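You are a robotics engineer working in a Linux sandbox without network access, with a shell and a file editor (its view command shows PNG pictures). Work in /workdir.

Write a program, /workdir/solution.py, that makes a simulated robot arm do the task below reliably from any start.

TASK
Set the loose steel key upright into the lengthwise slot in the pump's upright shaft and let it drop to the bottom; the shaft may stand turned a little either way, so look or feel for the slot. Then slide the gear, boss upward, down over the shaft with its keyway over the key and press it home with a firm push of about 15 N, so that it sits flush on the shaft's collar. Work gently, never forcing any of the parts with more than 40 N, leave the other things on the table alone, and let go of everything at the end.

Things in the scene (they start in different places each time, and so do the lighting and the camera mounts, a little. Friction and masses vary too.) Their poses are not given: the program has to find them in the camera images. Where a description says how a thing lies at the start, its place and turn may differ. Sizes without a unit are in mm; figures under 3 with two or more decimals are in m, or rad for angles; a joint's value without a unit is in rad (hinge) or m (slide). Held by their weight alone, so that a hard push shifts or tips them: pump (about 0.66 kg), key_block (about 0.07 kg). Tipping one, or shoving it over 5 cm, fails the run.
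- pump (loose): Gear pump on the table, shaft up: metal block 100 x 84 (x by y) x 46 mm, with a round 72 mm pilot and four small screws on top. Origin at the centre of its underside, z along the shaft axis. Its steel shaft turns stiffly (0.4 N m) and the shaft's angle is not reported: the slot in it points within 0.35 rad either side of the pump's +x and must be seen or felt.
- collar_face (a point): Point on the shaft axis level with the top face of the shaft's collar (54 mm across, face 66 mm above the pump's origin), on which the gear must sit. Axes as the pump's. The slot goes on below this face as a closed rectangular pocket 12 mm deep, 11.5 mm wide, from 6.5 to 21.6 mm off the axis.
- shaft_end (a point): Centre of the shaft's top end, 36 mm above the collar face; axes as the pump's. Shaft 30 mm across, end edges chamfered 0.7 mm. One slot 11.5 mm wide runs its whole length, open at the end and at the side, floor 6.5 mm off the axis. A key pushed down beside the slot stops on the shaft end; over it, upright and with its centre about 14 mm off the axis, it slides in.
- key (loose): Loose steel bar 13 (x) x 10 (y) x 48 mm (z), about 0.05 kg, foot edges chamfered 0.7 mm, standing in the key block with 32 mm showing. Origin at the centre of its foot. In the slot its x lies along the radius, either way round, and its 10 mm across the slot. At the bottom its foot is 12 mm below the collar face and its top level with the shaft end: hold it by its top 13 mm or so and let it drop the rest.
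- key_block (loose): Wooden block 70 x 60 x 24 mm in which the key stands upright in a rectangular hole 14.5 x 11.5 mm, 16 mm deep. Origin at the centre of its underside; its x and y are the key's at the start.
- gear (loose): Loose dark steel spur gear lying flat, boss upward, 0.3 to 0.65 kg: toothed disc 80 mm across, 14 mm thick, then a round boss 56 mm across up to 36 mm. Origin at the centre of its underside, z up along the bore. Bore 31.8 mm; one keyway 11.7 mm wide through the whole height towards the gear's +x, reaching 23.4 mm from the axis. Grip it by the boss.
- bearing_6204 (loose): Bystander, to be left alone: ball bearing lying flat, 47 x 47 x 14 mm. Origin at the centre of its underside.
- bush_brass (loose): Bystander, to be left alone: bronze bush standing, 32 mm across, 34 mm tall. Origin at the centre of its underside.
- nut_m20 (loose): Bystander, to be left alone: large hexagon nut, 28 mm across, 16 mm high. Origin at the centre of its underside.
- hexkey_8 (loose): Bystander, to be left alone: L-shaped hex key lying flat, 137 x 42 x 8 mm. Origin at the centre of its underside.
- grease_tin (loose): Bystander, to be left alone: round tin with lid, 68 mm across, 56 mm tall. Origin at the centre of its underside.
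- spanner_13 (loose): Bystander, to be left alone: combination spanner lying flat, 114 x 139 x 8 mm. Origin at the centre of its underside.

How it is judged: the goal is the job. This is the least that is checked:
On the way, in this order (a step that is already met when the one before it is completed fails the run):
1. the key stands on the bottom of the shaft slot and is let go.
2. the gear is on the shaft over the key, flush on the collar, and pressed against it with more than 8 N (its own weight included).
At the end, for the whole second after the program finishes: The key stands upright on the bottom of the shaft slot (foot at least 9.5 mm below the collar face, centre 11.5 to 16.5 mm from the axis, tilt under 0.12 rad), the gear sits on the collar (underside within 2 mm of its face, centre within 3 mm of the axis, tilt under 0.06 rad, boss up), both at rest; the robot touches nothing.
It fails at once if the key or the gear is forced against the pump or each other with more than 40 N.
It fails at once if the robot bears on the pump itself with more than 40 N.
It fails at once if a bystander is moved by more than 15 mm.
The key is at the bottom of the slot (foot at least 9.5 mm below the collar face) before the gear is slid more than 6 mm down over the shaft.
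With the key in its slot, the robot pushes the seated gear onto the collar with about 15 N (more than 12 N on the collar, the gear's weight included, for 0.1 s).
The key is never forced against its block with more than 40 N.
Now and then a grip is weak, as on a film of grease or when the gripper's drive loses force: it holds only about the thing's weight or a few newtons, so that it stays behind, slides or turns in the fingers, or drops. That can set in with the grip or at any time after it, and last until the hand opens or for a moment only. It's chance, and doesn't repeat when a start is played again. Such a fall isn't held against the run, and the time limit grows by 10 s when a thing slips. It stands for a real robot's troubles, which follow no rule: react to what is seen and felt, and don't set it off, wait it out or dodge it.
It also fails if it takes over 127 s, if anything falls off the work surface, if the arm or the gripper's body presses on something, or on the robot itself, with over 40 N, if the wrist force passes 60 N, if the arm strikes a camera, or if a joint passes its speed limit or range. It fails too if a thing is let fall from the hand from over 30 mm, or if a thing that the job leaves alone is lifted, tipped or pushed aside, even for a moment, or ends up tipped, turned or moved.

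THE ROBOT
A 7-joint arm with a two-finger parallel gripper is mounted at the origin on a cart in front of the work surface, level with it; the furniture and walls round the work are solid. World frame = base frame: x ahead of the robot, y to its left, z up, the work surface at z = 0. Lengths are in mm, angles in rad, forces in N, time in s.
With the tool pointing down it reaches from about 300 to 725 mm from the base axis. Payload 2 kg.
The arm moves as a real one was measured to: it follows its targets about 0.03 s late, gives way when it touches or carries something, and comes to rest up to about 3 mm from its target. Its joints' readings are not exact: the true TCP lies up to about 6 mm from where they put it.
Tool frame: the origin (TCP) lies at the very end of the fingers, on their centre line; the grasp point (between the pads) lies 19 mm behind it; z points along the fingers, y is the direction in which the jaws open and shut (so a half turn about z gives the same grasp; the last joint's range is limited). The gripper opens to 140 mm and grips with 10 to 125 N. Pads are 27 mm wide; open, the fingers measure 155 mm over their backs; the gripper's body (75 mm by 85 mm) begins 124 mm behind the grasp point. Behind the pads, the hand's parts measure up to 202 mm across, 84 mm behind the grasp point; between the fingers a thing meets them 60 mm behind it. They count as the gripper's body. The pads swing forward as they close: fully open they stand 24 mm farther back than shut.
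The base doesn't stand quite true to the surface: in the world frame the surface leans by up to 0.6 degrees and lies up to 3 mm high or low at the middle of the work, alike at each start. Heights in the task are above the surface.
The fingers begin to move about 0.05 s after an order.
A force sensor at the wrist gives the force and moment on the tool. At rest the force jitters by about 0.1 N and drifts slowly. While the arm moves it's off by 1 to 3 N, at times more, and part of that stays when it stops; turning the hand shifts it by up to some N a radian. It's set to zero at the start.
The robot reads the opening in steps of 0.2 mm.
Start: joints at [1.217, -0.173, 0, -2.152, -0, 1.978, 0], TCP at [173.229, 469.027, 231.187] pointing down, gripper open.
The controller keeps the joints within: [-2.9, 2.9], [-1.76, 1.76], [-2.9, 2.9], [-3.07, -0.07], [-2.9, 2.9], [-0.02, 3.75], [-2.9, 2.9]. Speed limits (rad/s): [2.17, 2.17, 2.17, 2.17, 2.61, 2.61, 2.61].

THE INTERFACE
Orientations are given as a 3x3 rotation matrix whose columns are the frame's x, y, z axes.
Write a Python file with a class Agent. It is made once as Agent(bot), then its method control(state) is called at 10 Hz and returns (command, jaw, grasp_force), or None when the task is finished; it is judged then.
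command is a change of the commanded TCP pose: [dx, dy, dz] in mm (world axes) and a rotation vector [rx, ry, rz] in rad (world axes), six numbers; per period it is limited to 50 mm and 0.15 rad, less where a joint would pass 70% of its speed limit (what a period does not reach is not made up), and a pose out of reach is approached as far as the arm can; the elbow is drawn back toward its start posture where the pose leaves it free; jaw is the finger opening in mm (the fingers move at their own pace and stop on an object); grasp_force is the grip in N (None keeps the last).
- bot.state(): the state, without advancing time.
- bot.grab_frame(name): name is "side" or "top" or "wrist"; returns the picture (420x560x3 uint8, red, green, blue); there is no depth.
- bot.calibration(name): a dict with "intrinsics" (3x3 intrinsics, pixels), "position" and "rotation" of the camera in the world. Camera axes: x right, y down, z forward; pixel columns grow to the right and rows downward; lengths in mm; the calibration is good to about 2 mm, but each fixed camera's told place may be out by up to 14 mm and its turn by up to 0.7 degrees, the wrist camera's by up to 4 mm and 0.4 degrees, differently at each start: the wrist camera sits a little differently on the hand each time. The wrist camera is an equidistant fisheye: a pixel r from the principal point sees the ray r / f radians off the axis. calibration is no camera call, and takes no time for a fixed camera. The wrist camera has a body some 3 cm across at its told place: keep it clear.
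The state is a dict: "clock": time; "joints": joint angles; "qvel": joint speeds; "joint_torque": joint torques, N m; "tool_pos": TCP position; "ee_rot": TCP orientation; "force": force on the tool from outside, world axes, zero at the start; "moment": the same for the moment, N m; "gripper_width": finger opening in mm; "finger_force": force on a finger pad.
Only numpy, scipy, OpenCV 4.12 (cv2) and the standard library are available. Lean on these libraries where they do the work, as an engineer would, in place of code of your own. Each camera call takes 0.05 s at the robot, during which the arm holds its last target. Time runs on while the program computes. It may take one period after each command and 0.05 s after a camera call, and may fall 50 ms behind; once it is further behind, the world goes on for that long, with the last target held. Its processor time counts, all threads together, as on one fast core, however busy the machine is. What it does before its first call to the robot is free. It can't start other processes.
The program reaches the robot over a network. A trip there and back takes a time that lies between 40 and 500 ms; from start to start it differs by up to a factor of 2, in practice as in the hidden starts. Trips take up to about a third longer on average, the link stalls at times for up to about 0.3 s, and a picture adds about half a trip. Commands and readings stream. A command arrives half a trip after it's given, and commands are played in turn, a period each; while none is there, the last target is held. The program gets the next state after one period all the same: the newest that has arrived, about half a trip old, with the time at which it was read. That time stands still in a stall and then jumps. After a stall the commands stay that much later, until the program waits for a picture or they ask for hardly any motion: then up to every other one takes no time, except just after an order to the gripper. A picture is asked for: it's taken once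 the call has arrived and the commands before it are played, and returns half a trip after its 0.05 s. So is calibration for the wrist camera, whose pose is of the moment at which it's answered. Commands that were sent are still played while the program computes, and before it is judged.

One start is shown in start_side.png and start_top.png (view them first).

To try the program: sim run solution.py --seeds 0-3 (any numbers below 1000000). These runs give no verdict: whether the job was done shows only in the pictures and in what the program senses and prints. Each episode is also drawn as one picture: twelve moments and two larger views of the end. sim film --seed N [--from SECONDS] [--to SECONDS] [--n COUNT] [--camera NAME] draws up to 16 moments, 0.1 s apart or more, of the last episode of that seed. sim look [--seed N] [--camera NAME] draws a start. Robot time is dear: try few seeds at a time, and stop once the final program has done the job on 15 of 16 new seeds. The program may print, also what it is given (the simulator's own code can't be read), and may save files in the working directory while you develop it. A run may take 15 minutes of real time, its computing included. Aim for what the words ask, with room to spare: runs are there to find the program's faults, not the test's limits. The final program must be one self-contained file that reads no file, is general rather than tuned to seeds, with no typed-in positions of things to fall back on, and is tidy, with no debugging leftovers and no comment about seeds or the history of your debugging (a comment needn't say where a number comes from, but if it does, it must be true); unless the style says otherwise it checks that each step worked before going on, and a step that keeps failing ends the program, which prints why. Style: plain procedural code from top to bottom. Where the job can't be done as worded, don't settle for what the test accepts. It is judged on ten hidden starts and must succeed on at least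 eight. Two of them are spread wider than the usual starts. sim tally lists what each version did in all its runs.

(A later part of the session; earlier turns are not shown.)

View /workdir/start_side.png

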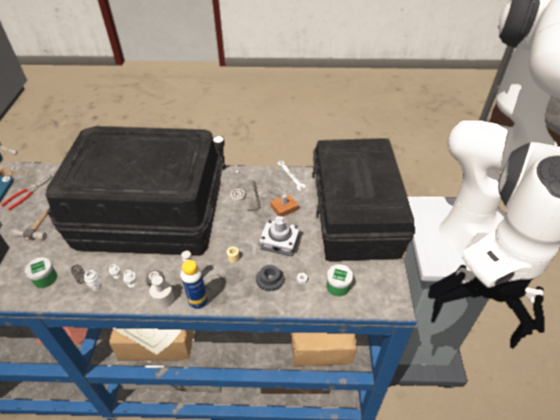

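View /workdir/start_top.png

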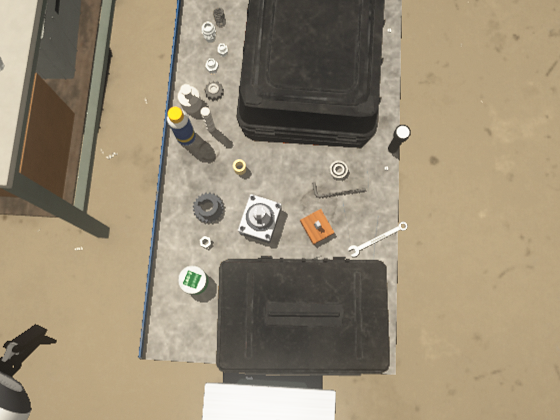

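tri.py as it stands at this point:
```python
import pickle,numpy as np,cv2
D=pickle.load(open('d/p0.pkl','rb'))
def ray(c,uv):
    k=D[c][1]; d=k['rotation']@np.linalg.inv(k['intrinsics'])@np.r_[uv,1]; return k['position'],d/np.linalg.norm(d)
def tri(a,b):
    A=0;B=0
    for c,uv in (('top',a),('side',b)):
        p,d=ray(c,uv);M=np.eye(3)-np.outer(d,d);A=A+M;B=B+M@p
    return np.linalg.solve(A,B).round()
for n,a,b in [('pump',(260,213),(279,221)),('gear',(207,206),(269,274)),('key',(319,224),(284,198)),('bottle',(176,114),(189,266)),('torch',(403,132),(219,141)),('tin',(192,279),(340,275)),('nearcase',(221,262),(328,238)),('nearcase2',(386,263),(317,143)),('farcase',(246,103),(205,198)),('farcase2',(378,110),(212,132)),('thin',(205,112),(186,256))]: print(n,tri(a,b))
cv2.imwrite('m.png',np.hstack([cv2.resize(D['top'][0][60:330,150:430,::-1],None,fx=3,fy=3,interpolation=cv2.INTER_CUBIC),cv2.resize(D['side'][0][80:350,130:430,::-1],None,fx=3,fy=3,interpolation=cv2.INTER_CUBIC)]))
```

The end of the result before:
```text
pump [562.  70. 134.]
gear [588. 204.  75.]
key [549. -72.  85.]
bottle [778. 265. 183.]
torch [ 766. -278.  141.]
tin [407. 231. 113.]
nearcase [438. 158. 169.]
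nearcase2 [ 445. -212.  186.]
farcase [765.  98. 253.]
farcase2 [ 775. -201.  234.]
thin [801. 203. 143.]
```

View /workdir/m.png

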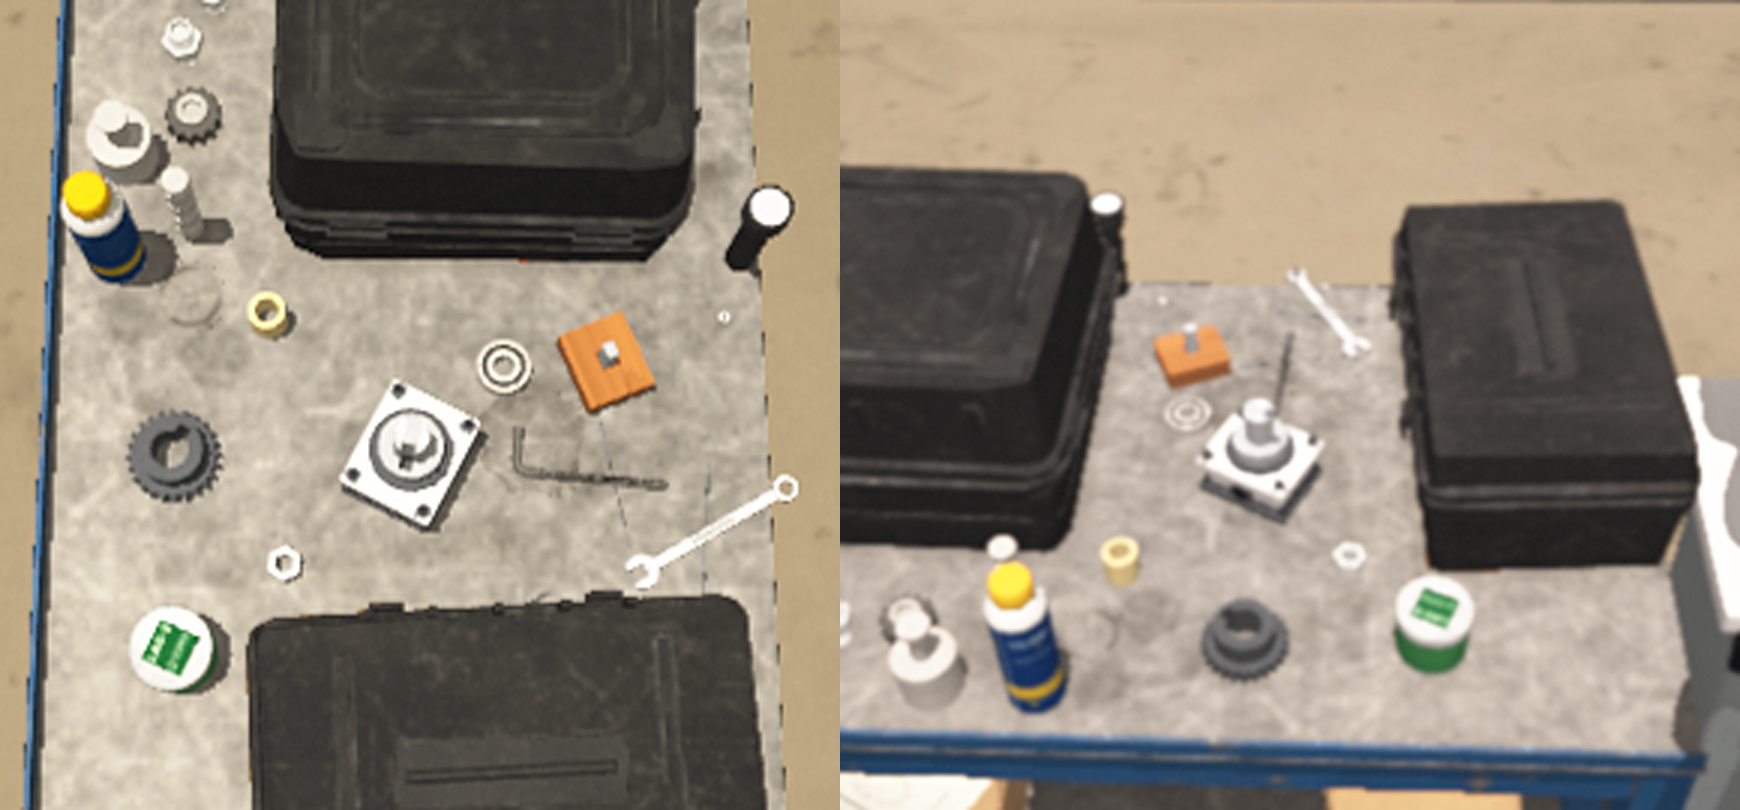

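```bash
cd /workdir; cat >> tri.py <<'E'
print()
for n,a,b in [('pump',(408,432),(1259,408)),('gear',(172,450),(1243,620)),('key',(611,350),(1190,328)),('bottle',(85,190),(1010,578)),('torch',(770,206),(1107,205)),('tin',(171,648),(1434,607)),('nearcase',(252,630),(1430,460)),('nearcase2',(742,600),(1410,207)),('farcase',(298,155),(1040,385)),('farcase2',(682,158),(1080,180)),('thin',(174,181),(1002,547))]: print(n,tri(np.array(a)/3+[150,60],(np.array(b)-[840,0])/3+[130,80]))
E
python3 tri.py | tail -11
```

```text
pump [593.   8.  90.]
gear [596. 209.  22.]
key [ 678. -168.   32.]
bottle [779. 265. 151.]
torch [ 780. -295.  102.]
tin [426. 205.  42.]
nearcase [431. 128. 151.]
nearcase2 [ 445. -244.  143.]
farcase [781.  92. 202.]
farcase2 [ 784. -206.  200.]
thin [804. 200. 107.]
```

```bash
cd /workdir; cat > p1.py <<'E'
import numpy as np, cv2, pickle, time
from scipy.spatial.transform import Rotation as Rot
np.set_printoptions(precision=3,suppress=True)
def down(y): return np.array([[np.cos(y),np.sin(y),0],[np.sin(y),-np.cos(y),0],[0,0,-1.]])
class Agent:
    def __init__(s,bot):
        s.bot=bot; s.st=bot.state(); s.p=s.st['tool_pos'].copy(); s.R=s.st['ee_rot'].copy(); s.yaw=np.arctan2(s.R[1,0],s.R[0,0]); s.jaw=140; s.f=40
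        s.log=[]; s.pics=[]; s.g=s.run()
    def step(s,p,R):
        c=np.r_[p-s.p,Rot.from_matrix(R@s.R.T).as_rotvec()]; s.p=p.copy(); s.R=R
        s.log.append((s.st,s.p,s.R))
        yield c,s.jaw,s.f
    def move(s,p,yaw,v=200):
        p=np.array(p,float);p0=s.p;y0=s.yaw
        n=int(max(4,np.linalg.norm(p-p0)/v*15,abs(yaw-y0)*15/1.2))
        for i in range(1,n+1):
            u=i/n;u=u*u*(3-2*u)
            yield from s.step(p0+(p-p0)*u,down(y0+(yaw-y0)*u))
        s.yaw=yaw
    def wait(s,n):
        for i in range(n): yield from s.step(s.p,s.R)
    def pic(s,n):
        yield from s.wait(5)
        im=s.bot.grab_frame('wrist');st0=s.bot.state();k=s.bot.calibration('wrist');st=s.bot.state()
        R=st['ee_rot']
        print(n,st0['clock'],st['clock'],st['tool_pos']-s.p,Rot.from_matrix(R@s.R.T).as_rotvec(),st['force'],R.T@(k['position']-st['tool_pos']),Rot.from_matrix(R.T@k['rotation']).as_rotvec())
        s.pics.append((n,im,k,st)); cv2.imwrite(f'd/a_{n}.png',im[:,:,::-1])
    def run(s):
        yield from s.move([420,330,270],.6,300)
        yield from s.move([590,0,260],0,300); yield from s.pic('survey')
        yield from s.move([620,8,125],0); yield from s.pic('pump0')
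        yield from s.move([665,8,125],0); yield from s.pic('pump1')
        yield from s.move([595,8,125],0); yield from s.pic('pump2')
        yield from s.move([595,8,125],1.3); yield from s.pic('pump3')
        yield from s.move([595,8,125],2.6); yield from s.pic('pump4')
        yield from s.move([595,8,125],-1.3); yield from s.pic('pump5')
        yield from s.move([596,209,125],0); yield from s.pic('gear0')
        yield from s.move([596,209,50],0); yield from s.pic('gear1')
        yield from s.move([660,209,60],0); yield from s.pic('gear2')
        yield from s.move([620,209,140],0)
        s.jaw=40
        yield from s.move([670,-168,140],0); yield from s.pic('key0')
        yield from s.move([670,-168,75],0); yield from s.pic('key1')
        yield from s.move([670,-168,75],0.4); yield from s.pic('key2')
        s.jaw=10; yield from s.pic('j10')
        s.jaw=0; yield from s.pic('j0')
        yield from s.move([610,-215,75],0)
        yield from s.move([610,-215,15],0); yield from s.pic('low')
        print('steps',len(s.log))
        for ax in (0,1):
            for d in [.3]*12+[0]*3+[-.3]*12+[0]*3:
                yield from s.step(s.p+np.eye(3)[ax]*d,s.R)
        print('touch',len(s.log))
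        f0=s.st['force'][2]
        for i in range(60):
            yield from s.step(s.p+[0,0,-.5],s.R)
            if s.st['force'][2]-f0>8: break
        yield from s.wait(8)
        yield from s.move(s.p+[0,0,10],0,10)
        yield from s.wait(5)
        pickle.dump((s.pics,s.log),open('d/p1.pkl','wb'))
    def control(s,st):
        s.st=st
        return next(s.g,None)
E
sim run p1.py --seeds 0; python3 -c "
import cv2,numpy as np
N='survey pump0 pump1 pump2 pump3 pump4 gear0 gear1 gear2 key1 key2 j0'.split()
I=[cv2.imread(f'd/a_{i}.png') for i in N]
cv2.imwrite('m.png',np.vstack([np.hstack(I[k*3:k*3+3]) for k in range(4)]))"
```

View /workdir/m.png

```text
seed 0: ran (55.3 s)
  peaks (forces smoothed over 0.04 s; joint_speed as a share of its limit): {'wrist_N': 12.47, 'joint_speed': 0.54}
  printed:
    survey 4.025 4.25 [ 0.591  1.667 -0.765] [ 0.003 -0.003  0.002] [ 0.693 -0.737  0.02 ] [ -72.178   -3.987 -224.365] [-0.17   0.17  -1.565]
    pump0 6.1833 6.4417 [ 0.258  1.565 -0.169] [ 0.002 -0.002  0.002] [ 0.794 -0.652 -0.195] [ -72.168   -3.976 -224.36 ] [-0.17   0.17  -1.565]
    pump1 7.7917 8.05 [ 0.04   1.5   -0.095] [ 0.002 -0.001  0.002] [ 1.023 -0.514 -0.154] [ -72.185   -3.992 -224.346] [-0.17   0.17  -1.565]
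    pump2 9.5167 9.7583 [-0.65  1.66 -0.05] [ 0.003 -0.001  0.002] [ 0.661 -0.94   0.075] [ -72.174   -3.967 -224.336] [-0.17   0.17  -1.565]
    pump3 12.2833 12.5417 [-0.462  1.074 -0.05 ] [ 0.001 -0.001 -0.   ] [-0.113  0.08  -0.034] [ -72.187   -3.982 -224.348] [-0.17   0.17  -1.565]
    pump4 15.0583 15.3333 [0.25  0.004 0.167] [-0.003 -0.001 -0.   ] [-1.208 -0.555 -0.041] [ -72.166   -3.968 -224.36 ] [-0.17   0.17  -1.565]
    pump5 21.0833 21.35 [0.147 1.719 0.244] [ 0.001 -0.001  0.002] [ 0.29  -1.935 -0.038] [ -72.179   -3.975 -224.337] [-0.17   0.17  -1.565]
    gear0 24.0417 24.4167 [ 0.255  0.471 -0.209] [-0.001 -0.004 -0.   ] [ 0.759 -0.846 -0.08 ] [ -72.162   -3.957 -224.345] [-0.17   0.17  -1.565]
    gear1 25.8833 26.1333 [0.07 0.51 0.31] [-0.002 -0.002 -0.   ] [ 0.737 -0.793  0.052] [ -72.158   -3.968 -224.361] [-0.17   0.17  -1.565]
    gear2 27.6167 27.8667 [0.509 0.75  0.104] [-0.001 -0.002 -0.   ] [ 0.742 -0.777  0.055] [ -72.174   -3.976 -224.352] [-0.17   0.17  -1.565]
    key0 32.3667 32.5917 [ 0.021  1.613 -0.28 ] [ 0.001 -0.003  0.002] [ 0.782 -0.755  0.1  ] [ -72.171   -3.988 -224.359] [-0.17   0.17  -1.565]
    key1 33.925 34.175 [-0.426  1.679 -0.273] [ 0.002 -0.     0.002] [ 0.733 -0.761  0.201] [ -72.176   -3.982 -224.347] [-0.17   0.17  -1.565]
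    key2 35.575 35.8667 [-0.571  1.307 -0.438] [0.002 0.    0.001] [ 0.677 -0.249 -0.051] [ -72.177   -3.966 -224.365] [-0.17   0.17  -1.565]
    j10 36.8083 37.0583 [-0.564  1.265 -0.427] [0.002 0.    0.001] [ 0.748 -0.223 -0.067] [ -72.161   -3.995 -224.356] [-0.17   0.17  -1.565]
    j0 37.9833 38.2333 [-0.64   0.971 -0.427] [0.001 0.001 0.001] [ 0.647 -0.434  0.054] [ -72.163   -3.99  -224.342] [-0.17   0.17  -1.565]
    low 40.0667 40.325 [-0.457  1.733 -0.022] [ 0.002 -0.     0.001] [ 0.864 -0.738 -0.043] [ -72.178   -3.993 -224.335] [-0.17   0.17  -1.565]
    steps 288
    touch 348
seed 0 drawn, picture: /workdir/pics/film_2_0.png
1 run
```

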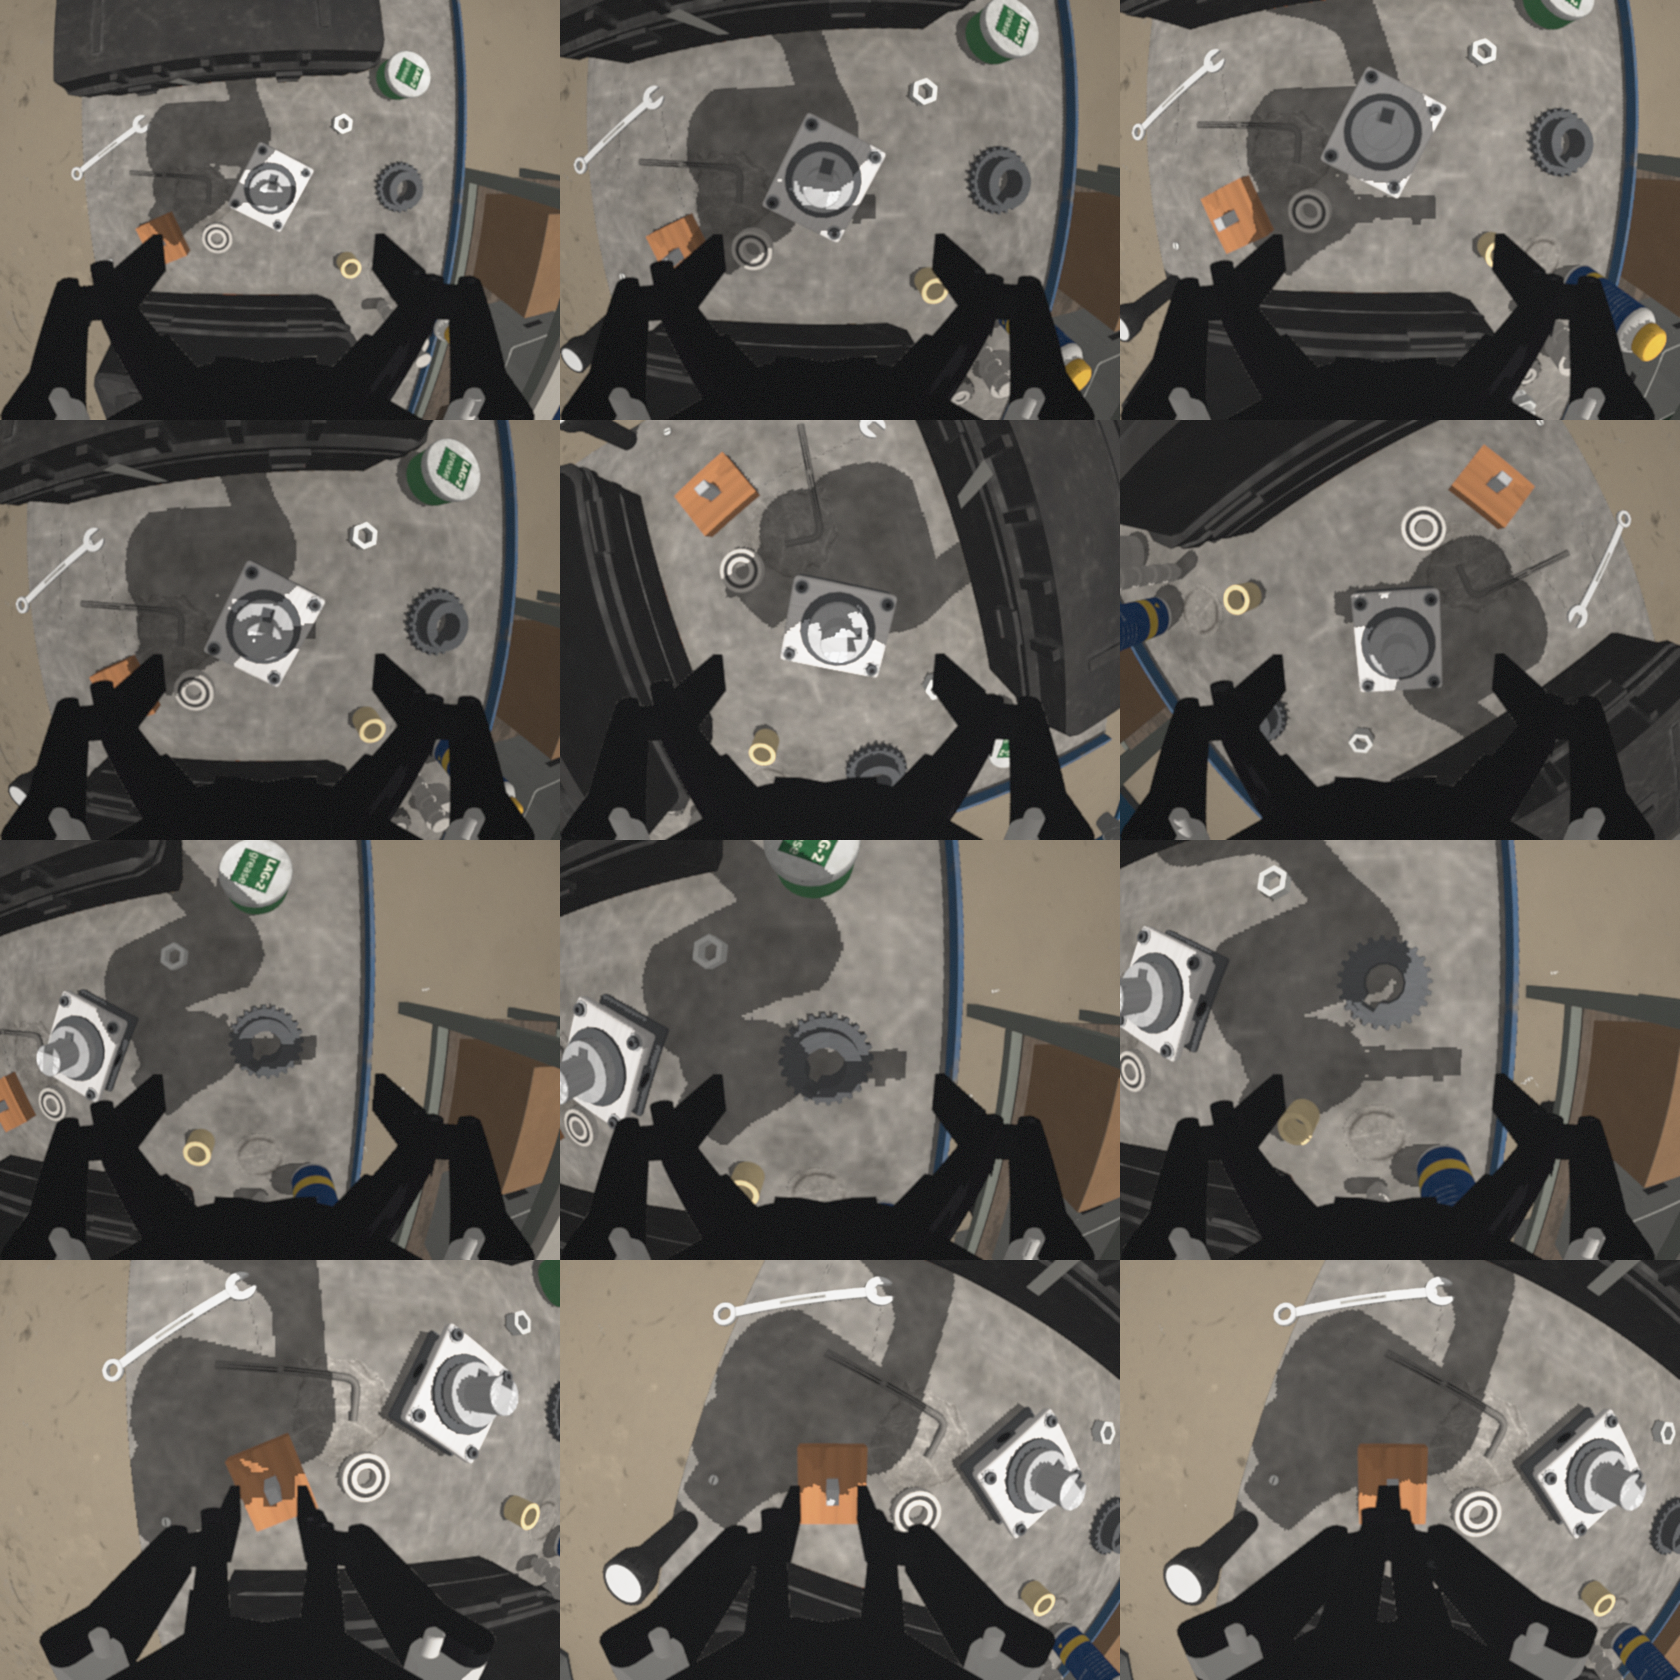

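```bash
cd /workdir; python3 -c "
import cv2,numpy as np,pickle
N=[('pump0',264,178),('pump1',264,132),('pump2',264,205),('pump3',278,205),('pump4',278,215),('pump5',262,215),('gear0',266,205),('gear1',266,218),('gear2',264,142),('key1',270,220),('key2',272,222),('key1',460,135)]
I=[cv2.resize(cv2.convertScaleAbs(cv2.imread(f'd/a_{n}.png')[y-72:y+72,x-72:x+72],alpha=1.4),None,fx=3.4,fy=3.4,interpolation=cv2.INTER_CUBIC) for n,x,y in N]
cv2.imwrite('m.png',np.vstack([np.hstack(I[k*4:k*4+4]) for k in range(3)]))
np.set_printoptions(precision=2,suppress=True,linewidth=200)
P,L=pickle.load(open('d/p1.pkl','rb'))
for s,p,R in L[272:]: print(round(s['clock'],2),p,s['tool_pos'],s['force'],s['moment'])
"
```

View /workdir/m.png

```text
37.35 [ 670. -168.   75.] [ 669.44 -166.7    74.57] [ 0.56 -0.28 -0.02] [ 0.02  0.07 -0.01]
37.43 [ 670. -168.   75.] [ 669.44 -166.74   74.59] [ 0.71 -0.33  0.08] [ 0.03  0.07 -0.02]
37.54 [ 663.76 -172.89   75.  ] [ 669.42 -166.86   74.59] [ 0.71 -0.49 -0.07] [ 0.01  0.07 -0.  ]
38.33 [ 648.88 -184.54   75.  ] [ 669.36 -167.01   74.57] [ 0.78 -0.39 -0.06] [ 0.01  0.06 -0.  ]
38.44 [ 631.12 -198.46   75.  ] [ 669.36 -167.02   74.56] [ 0.74 -0.38  0.08] [ 0.02  0.07 -0.01]
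38.53 [ 616.24 -210.11   75.  ] [ 669.18 -167.41   74.57] [1.6  0.79 0.56] [ 0.18 -0.07  0.06]
38.62 [ 610. -215.   75.] [ 665.66 -170.89   74.57] [ 0.26 -0.44 -0.49] [ 0.02  0.08 -0.08]
38.74 [ 610.   -215.     65.62] [ 651.97 -182.74   74.65] [ 2.35  2.21 -0.17] [ 0.23 -0.14  0.04]
38.84 [ 610. -215.   45.] [ 632.6  -198.67   75.19] [ 0.54 -0.56  0.43] [ 0.02  0.11 -0.01]
38.95 [ 610.   -215.     24.38] [ 614.31 -212.93   76.18] [-0.4  -1.96  0.34] [-0.2   0.35 -0.08]
39.02 [ 610. -215.   15.] [ 608.27 -216.73   76.26] [-0.44 -2.26  0.18] [-0.13  0.31 -0.03]
39.14 [ 610. -215.   15.] [ 607.83 -214.28   69.84] [ 0.21 -0.3   2.46] [0.08 0.1  0.  ]
39.23 [ 610. -215.   15.] [ 608.32 -212.65   52.3 ] [-0.11  1.28  1.49] [ 0.12  0.05 -0.01]
39.35 [ 610. -215.   15.] [ 607.96 -214.13   21.41] [-0.43 -0.21 -2.13] [ 0.02  0.13 -0.01]
39.42 [ 610. -215.   15.] [ 608.69 -214.78    9.69] [ 0.03 -1.35 -3.11] [ 0.01  0.1  -0.01]
39.52 [ 610. -215.   15.] [ 610.49 -214.78   10.47] [ 0.88 -0.67 -1.05] [ 0.04  0.06 -0.01]
39.63 [ 610.3 -215.    15. ] [ 611.05 -214.33   17.17] [ 1.49 -0.44  1.84] [ 0.06  0.07 -0.01]
40.41 [ 610.6 -215.    15. ] [ 609.55 -213.26   14.97] [ 0.73 -0.61 -0.06] [ 0.04  0.08 -0.  ]
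40.53 [ 610.9 -215.    15. ] [ 609.54 -213.24   14.97] [ 0.91 -0.68  0.01] [ 0.04  0.08 -0.  ]
40.62 [ 611.2 -215.    15. ] [ 609.54 -213.21   14.96] [ 0.86 -0.63 -0.04] [ 0.04  0.08 -0.01]
40.68 [ 611.5 -215.    15. ] [ 609.57 -213.14   14.95] [ 0.98 -0.87  0.11] [ 0.04  0.07 -0.  ]
40.82 [ 611.8 -215.    15. ] [ 609.8  -213.05   15.08] [ 0.81 -0.52  0.09] [ 0.04  0.08 -0.01]
40.9 [ 612.1 -215.    15. ] [ 610.05 -213.12   15.27] [ 0.72 -0.63  0.24] [ 0.05  0.1  -0.01]
41.01 [ 612.4 -215.    15. ] [ 610.34 -213.1    15.46] [ 0.63 -0.59  0.07] [ 0.04  0.09 -0.01]
41.12 [ 612.7 -215.    15. ] [ 610.67 -213.06   15.57] [ 0.49 -0.49  0.15] [ 0.04  0.09 -0.02]
41.23 [ 613. -215.   15.] [ 611.1  -213.08   15.51] [ 0.81 -0.81 -0.01] [ 0.04  0.09 -0.01]
41.33 [ 613.3 -215.    15. ] [ 611.43 -213.15   15.39] [ 0.97 -0.64  0.12] [ 0.04  0.09 -0.  ]
41.4 [ 613.6 -215.    15. ] [ 611.72 -213.16   15.38] [ 0.84 -0.82 -0.06] [ 0.03  0.09 -0.02]
41.49 [ 613.6 -215.    15. ] [ 612.11 -213.18   15.41] [ 0.81 -0.58 -0.12] [ 0.04  0.09 -0.01]
41.62 [ 613.6 -215.    15. ] [ 612.61 -213.2    15.37] [ 0.8  -0.65 -0.09] [0.04 0.09 0.  ]
41.73 [ 613.6 -215.    15. ] [ 612.97 -213.25   15.31] [ 0.61 -0.71 -0.06] [ 0.05  0.1  -0.  ]
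41.82 [ 613.3 -215.    15. ] [ 613.32 -213.29   15.3 ] [ 0.64 -0.74 -0.12] [ 0.04  0.09 -0.01]
41.9 [ 613. -215.   15.] [ 613.4  -213.29   15.27] [ 0.8  -0.82  0.  ] [ 0.03  0.09 -0.  ]
42.02 [ 612.7 -215.    15. ] [ 613.37 -213.32   15.26] [ 0.78 -0.73  0.01] [ 0.04  0.09 -0.01]
42.12 [ 612.4 -215.    15. ] [ 613.36 -213.31   15.24] [ 0.8  -0.71 -0.07] [ 0.04  0.09 -0.01]
42.22 [ 612.1 -215.    15. ] [ 613.35 -213.35   15.26] [ 0.9  -0.55  0.01] [ 0.05  0.1  -0.  ]
42.33 [ 611.8 -215.    15. ] [ 613.26 -213.46   15.23] [ 0.83 -0.86  0.07] [ 0.03  0.09 -0.01]
42.43 [ 611.5 -215.    15. ] [ 613.18 -213.57   15.21] [ 0.77 -0.8   0.05] [ 0.04  0.09 -0.01]
42.52 [ 611.2 -215.    15. ] [ 613.1  -213.65   15.2 ] [ 0.74 -0.83  0.05] [ 0.04  0.1  -0.01]
42.62 [ 610.9 -215.    15. ] [ 612.97 -213.73   15.12] [ 0.81 -0.87  0.15] [ 0.03  0.09 -0.01]
42.72 [ 610.6 -215.    15. ] [ 612.7  -213.71   14.92] [ 0.91 -0.77  0.04] [ 0.04  0.08 -0.01]
42.83 [ 610.3 -215.    15. ] [ 612.41 -213.72   14.71] [ 1.15 -0.59  0.07] [ 0.05  0.09 -0.01]
42.92 [ 610. -215.   15.] [ 612.12 -213.71   14.63] [ 0.79 -0.76 -0.15] [ 0.04  0.08 -0.01]
43.02 [ 610. -215.   15.] [ 611.72 -213.7    14.7 ] [ 0.84 -0.7   0.03] [ 0.04  0.08 -0.01]
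43.12 [ 610. -215.   15.] [ 611.34 -213.66   14.8 ] [ 0.71 -0.71  0.15] [ 0.04  0.08 -0.  ]
43.2 [ 610. -215.   15.] [ 611.02 -213.64   14.81] [ 0.81 -0.56  0.06] [ 0.04  0.08 -0.02]
43.33 [ 610.  -214.7   15. ] [ 610.57 -213.61   14.81] [ 0.88 -0.69  0.1 ] [ 0.04  0.08 -0.01]
43.42 [ 610.  -214.4   15. ] [ 610.44 -213.61   14.85] [ 0.77 -0.6  -0.05] [ 0.04  0.09 -0.01]
43.53 [ 610.  -214.1   15. ] [ 610.44 -213.58   14.87] [ 0.79 -0.6   0.07] [ 0.04  0.08 -0.01]
43.62 [ 610.  -213.8   15. ] [ 610.46 -213.55   14.87] [ 0.73 -0.55  0.05] [ 0.03  0.09 -0.01]
43.73 [ 610.  -213.5   15. ] [ 610.47 -213.36   14.82] [ 0.73 -0.56 -0.01] [ 0.04  0.08 -0.01]
43.81 [ 610.  -213.2   15. ] [ 610.49 -213.01   14.81] [ 0.79 -0.73  0.16] [0.04 0.08 0.  ]
43.88 [ 610.  -212.9   15. ] [ 610.47 -212.76   14.83] [ 0.91 -0.81  0.06] [ 0.04  0.08 -0.01]
44.02 [ 610.  -212.6   15. ] [ 610.39 -212.35   14.87] [ 0.97 -0.84  0.11] [ 0.03  0.09 -0.01]
44.12 [ 610.  -212.3   15. ] [ 610.38 -212.04   14.88] [ 0.86 -0.82  0.  ] [ 0.03  0.08 -0.02]
44.23 [ 610. -212.   15.] [ 610.36 -211.78   14.87] [ 1.02 -0.79  0.07] [ 0.03  0.08 -0.01]
44.32 [ 610.  -211.7   15. ] [ 610.35 -211.49   14.89] [ 0.7  -0.75 -0.05] [ 0.04  0.09 -0.01]
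44.42 [ 610.  -211.4   15. ] [ 610.29 -211.17   14.89] [ 0.56 -0.75 -0.07] [ 0.04  0.08 -0.01]
44.53 [ 610.  -211.4   15. ] [ 610.27 -210.81   14.92] [ 0.87 -0.64  0.07] [ 0.04  0.09 -0.  ]
44.62 [ 610.  -211.4   15. ] [ 610.23 -210.58   14.92] [ 0.84 -0.93  0.04] [ 0.03  0.09 -0.01]
44.7 [ 610.  -211.4   15. ] [ 610.22 -210.32   14.91] [ 0.66 -0.73 -0.06] [ 0.04  0.09 -0.01]
44.83 [ 610.  -211.7   15. ] [ 610.22 -209.95   14.9 ] [ 0.61 -0.64 -0.15] [ 0.03  0.08 -0.01]
44.92 [ 610. -212.   15.] [ 610.23 -209.79   14.92] [ 0.81 -0.71  0.01] [ 0.05  0.08 -0.01]
45.01 [ 610.  -212.3   15. ] [ 610.21 -209.86   14.91] [ 0.83 -0.91  0.06] [ 0.02  0.08 -0.  ]
45.12 [ 610.  -212.6   15. ] [ 610.22 -209.93   14.95] [ 0.81 -0.87 -0.03] [ 0.02  0.08 -0.01]
45.2 [ 610.  -212.9   15. ] [ 610.17 -209.97   14.92] [ 0.8  -0.95  0.03] [ 0.04  0.08 -0.01]
45.31 [ 610.  -213.2   15. ] [ 610.09 -210.31   14.92] [ 0.67 -0.59 -0.14] [ 0.04  0.08 -0.01]
45.41 [ 610.  -213.5   15. ] [ 609.98 -210.69   14.94] [ 0.76 -0.74 -0.04] [ 0.03  0.08 -0.01]
45.52 [ 610.  -213.8   15. ] [ 609.9  -210.96   14.95] [ 0.75 -0.89 -0.02] [ 0.03  0.08 -0.01]
45.56 [ 610.  -214.1   15. ] [ 609.85 -211.02   14.94] [ 0.63 -1.02 -0.01] [ 0.04  0.09 -0.01]
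45.69 [ 610.  -214.4   15. ] [ 609.77 -211.4    14.96] [ 0.48 -0.83  0.09] [ 0.04  0.09 -0.01]
45.8 [ 610.  -214.7   15. ] [ 609.68 -211.68   14.95] [ 0.68 -0.86  0.27] [ 0.04  0.08 -0.02]
45.91 [ 610. -215.   15.] [ 609.59 -211.96   14.94] [ 0.88 -0.84  0.04] [ 0.04  0.09 -0.  ]
46.02 [ 610. -215.   15.] [ 609.5  -212.25   14.95] [ 0.91 -0.66 -0.02] [ 0.04  0.08 -0.  ]
46.12 [ 610. -215.   15.] [ 609.42 -212.52   14.94] [ 0.67 -0.84  0.17] [ 0.05  0.09 -0.01]
46.23 [ 610. -215.   15.] [ 609.34 -212.82   14.96] [ 0.74 -0.79  0.18] [ 0.03  0.08 -0.01]
46.31 [ 610.  -215.    14.5] [ 609.27 -213.05   14.95] [ 0.82 -0.8  -0.16] [ 0.04  0.08 -0.01]
46.38 [ 610. -215.   14.] [ 609.21 -213.21   14.95] [ 0.67 -0.75  0.01] [ 0.03  0.09 -0.01]
46.52 [ 610.  -215.    13.5] [ 609.22 -213.18   14.96] [ 0.81 -0.63 -0.12] [ 0.04  0.09 -0.01]
46.62 [ 610. -215.   13.] [ 609.25 -213.08   14.94] [ 0.78 -0.9   0.  ] [ 0.04  0.08 -0.  ]
46.73 [ 610.  -215.    12.5] [ 609.24 -213.13   14.95] [ 0.71 -0.63 -0.06] [ 0.04  0.09 -0.01]
46.83 [ 610. -215.   12.] [ 609.23 -213.15   14.94] [ 0.79 -0.87  0.07] [ 0.03  0.08 -0.01]
46.91 [ 610.  -215.    11.5] [ 609.16 -213.09   14.65] [ 0.77 -0.5   0.2 ] [ 0.04  0.09 -0.01]
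47.02 [ 610. -215.   11.] [ 609.19 -213.11   13.86] [ 0.74 -0.81 -0.05] [ 0.03  0.09 -0.01]
47.1 [ 610.  -215.    10.5] [ 609.22 -213.15   13.4 ] [ 0.69 -0.51  0.23] [ 0.04  0.08 -0.01]
47.21 [ 610. -215.   10.] [ 609.26 -213.15   12.95] [ 0.76 -0.56 -0.09] [ 0.05  0.08 -0.01]
47.33 [ 610.  -215.     9.5] [ 609.28 -213.19   12.48] [ 0.79 -0.51  0.05] [ 0.04  0.09 -0.  ]
47.42 [ 610. -215.    9.] [ 609.32 -213.16   11.99] [ 0.94 -0.56  0.29] [ 0.04  0.08 -0.01]
47.51 [ 610.  -215.     8.5] [ 609.31 -213.17   11.46] [ 0.79 -0.97  0.09] [ 0.04  0.08 -0.02]
47.62 [ 610. -215.    8.] [ 609.35 -213.15   10.96] [ 0.7  -0.84  0.01] [ 0.04  0.08 -0.01]
47.73 [ 610.  -215.     7.5] [ 609.38 -213.19   10.48] [ 0.7  -0.69  0.16] [ 0.04  0.1  -0.02]
47.83 [ 610. -215.    7.] [ 609.37 -213.2     9.95] [ 0.98 -0.65  0.12] [ 0.04  0.09 -0.01]
47.92 [ 610.  -215.     6.5] [ 609.38 -213.19    9.43] [ 1.2  -0.59 -0.03] [ 0.04  0.08 -0.  ]
48.02 [ 610. -215.    6.] [ 609.43 -213.21    9.02] [ 0.98 -0.49  0.24] [ 0.05  0.07 -0.01]
48.11 [ 610.  -215.     5.5] [ 609.43 -213.22    8.56] [ 0.99 -0.82 -0.18] [ 0.03  0.08 -0.02]
48.2 [ 610. -215.    5.] [ 609.47 -213.2     8.12] [ 0.9  -0.79  0.11] [ 0.05  0.09 -0.  ]
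48.33 [ 610.  -215.     4.5] [ 609.46 -213.23    7.43] [ 0.89 -0.9   0.32] [ 0.03  0.08 -0.01]
48.41 [ 610. -215.    4.] [ 609.47 -213.25    7.07] [ 1.   -0.57  0.09] [ 0.04  0.08 -0.01]
48.52 [ 610.  -215.     3.5] [ 609.5  -213.25    6.54] [ 0.81 -0.76  0.33] [ 0.04  0.07 -0.01]
48.6 [ 610. -215.    3.] [ 609.48 -213.25    6.11] [ 0.79 -1.04  0.19] [ 0.04  0.08 -0.01]
48.73 [ 610.  -215.     2.5] [ 609.49 -213.24    5.49] [ 1.   -0.82  0.2 ] [ 0.04  0.08 -0.01]
48.83 [ 610. -215.    2.] [ 609.49 -213.25    4.95] [ 0.71 -0.7   0.19] [ 0.04  0.08 -0.02]
48.91 [ 610.  -215.     1.5] [ 609.48 -213.25    4.57] [ 0.87 -0.82  0.12] [ 0.05  0.09 -0.  ]
49.02 [ 610. -215.    1.] [ 609.5  -213.25    3.99] [ 1.15 -0.73  0.28] [ 0.05  0.08 -0.01]
49.12 [ 610.  -215.     0.5] [ 609.51 -213.25    3.55] [ 0.89 -0.75  0.35] [ 0.04  0.08 -0.01]
49.22 [ 610. -215.    0.] [ 609.5  -213.25    3.05] [ 0.52 -0.38  0.21] [ 0.04  0.07 -0.  ]
49.32 [ 610.  -215.    -0.5] [ 609.47 -213.27    2.53] [ 0.84 -0.48  0.51] [ 0.04  0.07 -0.02]
49.42 [ 610. -215.   -1.] [ 609.48 -213.26    1.98] [ 0.78 -0.82  0.23] [ 0.04  0.08 -0.01]
49.53 [ 610.  -215.    -1.5] [ 609.49 -213.24    1.45] [ 0.68 -0.82  0.29] [ 0.04  0.08 -0.01]
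49.61 [ 610. -215.   -2.] [ 609.49 -213.27    1.08] [ 0.95 -0.38  0.36] [ 0.03  0.08 -0.01]
49.72 [ 610.  -215.    -2.5] [ 609.49 -213.25    0.54] [ 0.86 -0.81  0.33] [ 0.04  0.08 -0.01]
49.83 [ 610. -215.   -3.] [ 609.51 -213.25    0.02] [ 0.79 -0.74  0.25] [ 0.05  0.08 -0.  ]
49.92 [ 610.  -215.    -3.5] [ 609.49 -213.27   -0.5 ] [ 0.94 -0.55  0.18] [ 0.03  0.08 -0.01]
50.03 [ 610. -215.   -4.] [ 609.51 -213.3    -0.59] [ 0.45 -0.69  1.87] [ 0.09  0.24 -0.01]
50.12 [ 610.  -215.    -4.5] [ 609.5  -213.3    -0.59] [ 0.4  -0.66  2.04] [ 0.1   0.25 -0.02]
50.22 [ 610. -215.   -5.] [ 609.48 -213.29   -0.63] [ 0.21 -0.58  2.87] [ 0.11  0.28 -0.01]
50.32 [ 610.  -215.    -5.5] [ 609.47 -213.28   -0.64] [ 0.19 -0.52  3.92] [ 0.13  0.36 -0.01]
50.42 [ 610. -215.   -6.] [ 609.46 -213.27   -0.67] [-0.17 -0.49  4.74] [ 0.15  0.43 -0.01]
50.52 [ 610.  -215.    -6.5] [ 609.45 -213.28   -0.71] [-0.35 -0.39  5.68] [ 0.18  0.51 -0.01]
50.62 [ 610. -215.   -7.] [ 609.45 -213.27   -0.71] [-0.57 -0.23  6.79] [ 0.21  0.59 -0.01]
50.73 [ 610.  -215.    -7.5] [ 609.43 -213.27   -0.75] [-0.88 -0.18  7.77] [ 0.24  0.67 -0.  ]
50.73 [ 610. -215.   -8.] [ 609.44 -213.27   -0.73] [-0.91 -0.2   7.82] [ 0.24  0.67 -0.01]
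50.92 [ 610. -215.   -8.] [ 609.41 -213.3    -0.77] [-1.23 -0.03  9.45] [ 0.29  0.81 -0.  ]
51.02 [ 610. -215.   -8.] [ 609.42 -213.23   -0.79] [-1.26 -0.03  9.66] [ 0.3   0.83 -0.01]
51.13 [ 610. -215.   -8.] [ 609.4  -213.28   -0.81] [-1.62  0.04 10.78] [ 0.32  0.93 -0.01]
51.23 [ 610. -215.   -8.] [ 609.37 -213.24   -0.85] [-1.76  0.12 11.65] [ 0.36  1.   -0.01]
51.28 [ 610. -215.   -8.] [ 609.38 -213.26   -0.84] [-1.89  0.14 12.12] [ 0.38  1.05 -0.01]
51.42 [ 610. -215.   -8.] [ 609.38 -213.26   -0.85] [-1.97  0.18 12.19] [ 0.38  1.05 -0.01]
51.52 [ 610. -215.   -8.] [ 609.36 -213.25   -0.87] [-1.96  0.19 12.35] [ 0.38  1.06 -0.  ]
51.62 [ 610. -215.   -8.] [ 609.39 -213.27   -0.84] [-1.89  0.12 12.28] [ 0.38  1.04 -0.01]
51.7 [ 610.   -215.     -7.87] [ 609.38 -213.26   -0.86] [-1.96  0.16 12.31] [ 0.38  1.05 -0.02]
51.83 [ 610.   -215.     -7.51] [ 609.38 -213.27   -0.85] [-1.89  0.23 12.22] [ 0.38  1.06 -0.01]
51.91 [ 610.   -215.     -6.96] [ 609.38 -213.24   -0.86] [-1.98  0.21 12.24] [ 0.38  1.05 -0.01]
52.02 [ 610.   -215.     -6.25] [ 609.38 -213.25   -0.85] [-1.94  0.19 12.24] [ 0.38  1.05 -0.01]
52.11 [ 610.   -215.     -5.41] [ 609.39 -213.24   -0.85] [-1.92  0.25 12.22] [ 0.37  1.05 -0.01]
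52.21 [ 610.   -215.     -4.48] [ 609.37 -213.26   -0.87] [-2.01  0.17 12.19] [ 0.37  1.05 -0.  ]
52.28 [ 610.  -215.    -3.5] [ 609.36 -213.25   -0.87] [-1.95  0.11 12.2 ] [ 0.37  1.05 -0.01]
52.41 [ 610.  -215.    -2.5] [ 609.38 -213.28   -0.83] [-1.57  0.03 10.95] [ 0.33  0.93 -0.01]
52.52 [ 610.   -215.     -1.52] [ 609.42 -213.28   -0.78] [-1.09 -0.09  9.13] [ 0.29  0.79 -0.01]
52.62 [ 610.   -215.     -0.59] [ 609.43 -213.28   -0.73] [-0.71 -0.29  7.27] [ 0.23  0.65 -0.01]
52.72 [ 610.   -215.      0.25] [ 609.47 -213.3    -0.67] [-0.36 -0.38  5.54] [ 0.17  0.51 -0.01]
52.83 [ 610.   -215.      0.96] [ 609.52 -213.28   -0.62] [ 0.15 -0.59  3.61] [ 0.13  0.36 -0.01]
52.93 [ 610.   -215.      1.51] [ 609.51 -213.27   -0.6 ] [ 0.4  -0.77  1.79] [ 0.08  0.24 -0.02]
53.02 [ 610.   -215.      1.87] [ 609.54 -213.29   -0.53] [ 0.65 -0.82  0.43] [ 0.06  0.16 -0.01]
53.12 [ 610. -215.    2.] [ 609.67 -213.34   -0.28] [ 0.74 -0.72  0.03] [ 0.03  0.08 -0.  ]
53.18 [ 610. -215.    2.] [ 609.89 -213.39    0.17] [ 0.85 -0.64  0.33] [ 0.04  0.08 -0.01]
53.32 [ 610. -215.    2.] [ 610.46 -213.56    1.29] [ 0.89 -0.69  0.27] [0.04 0.07 0.  ]
53.43 [ 610. -215.    2.] [ 610.53 -213.62    1.49] [ 0.73 -0.62  0.12] [ 0.04  0.09 -0.  ]
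53.5 [ 610. -215.    2.] [ 610.56 -213.6     1.51] [ 0.67 -0.68 -0.05] [ 0.04  0.08 -0.01]
53.62 [ 610. -215.    2.] [ 610.57 -213.62    1.54] [ 0.84 -0.7   0.07] [ 0.05  0.08 -0.02]
```

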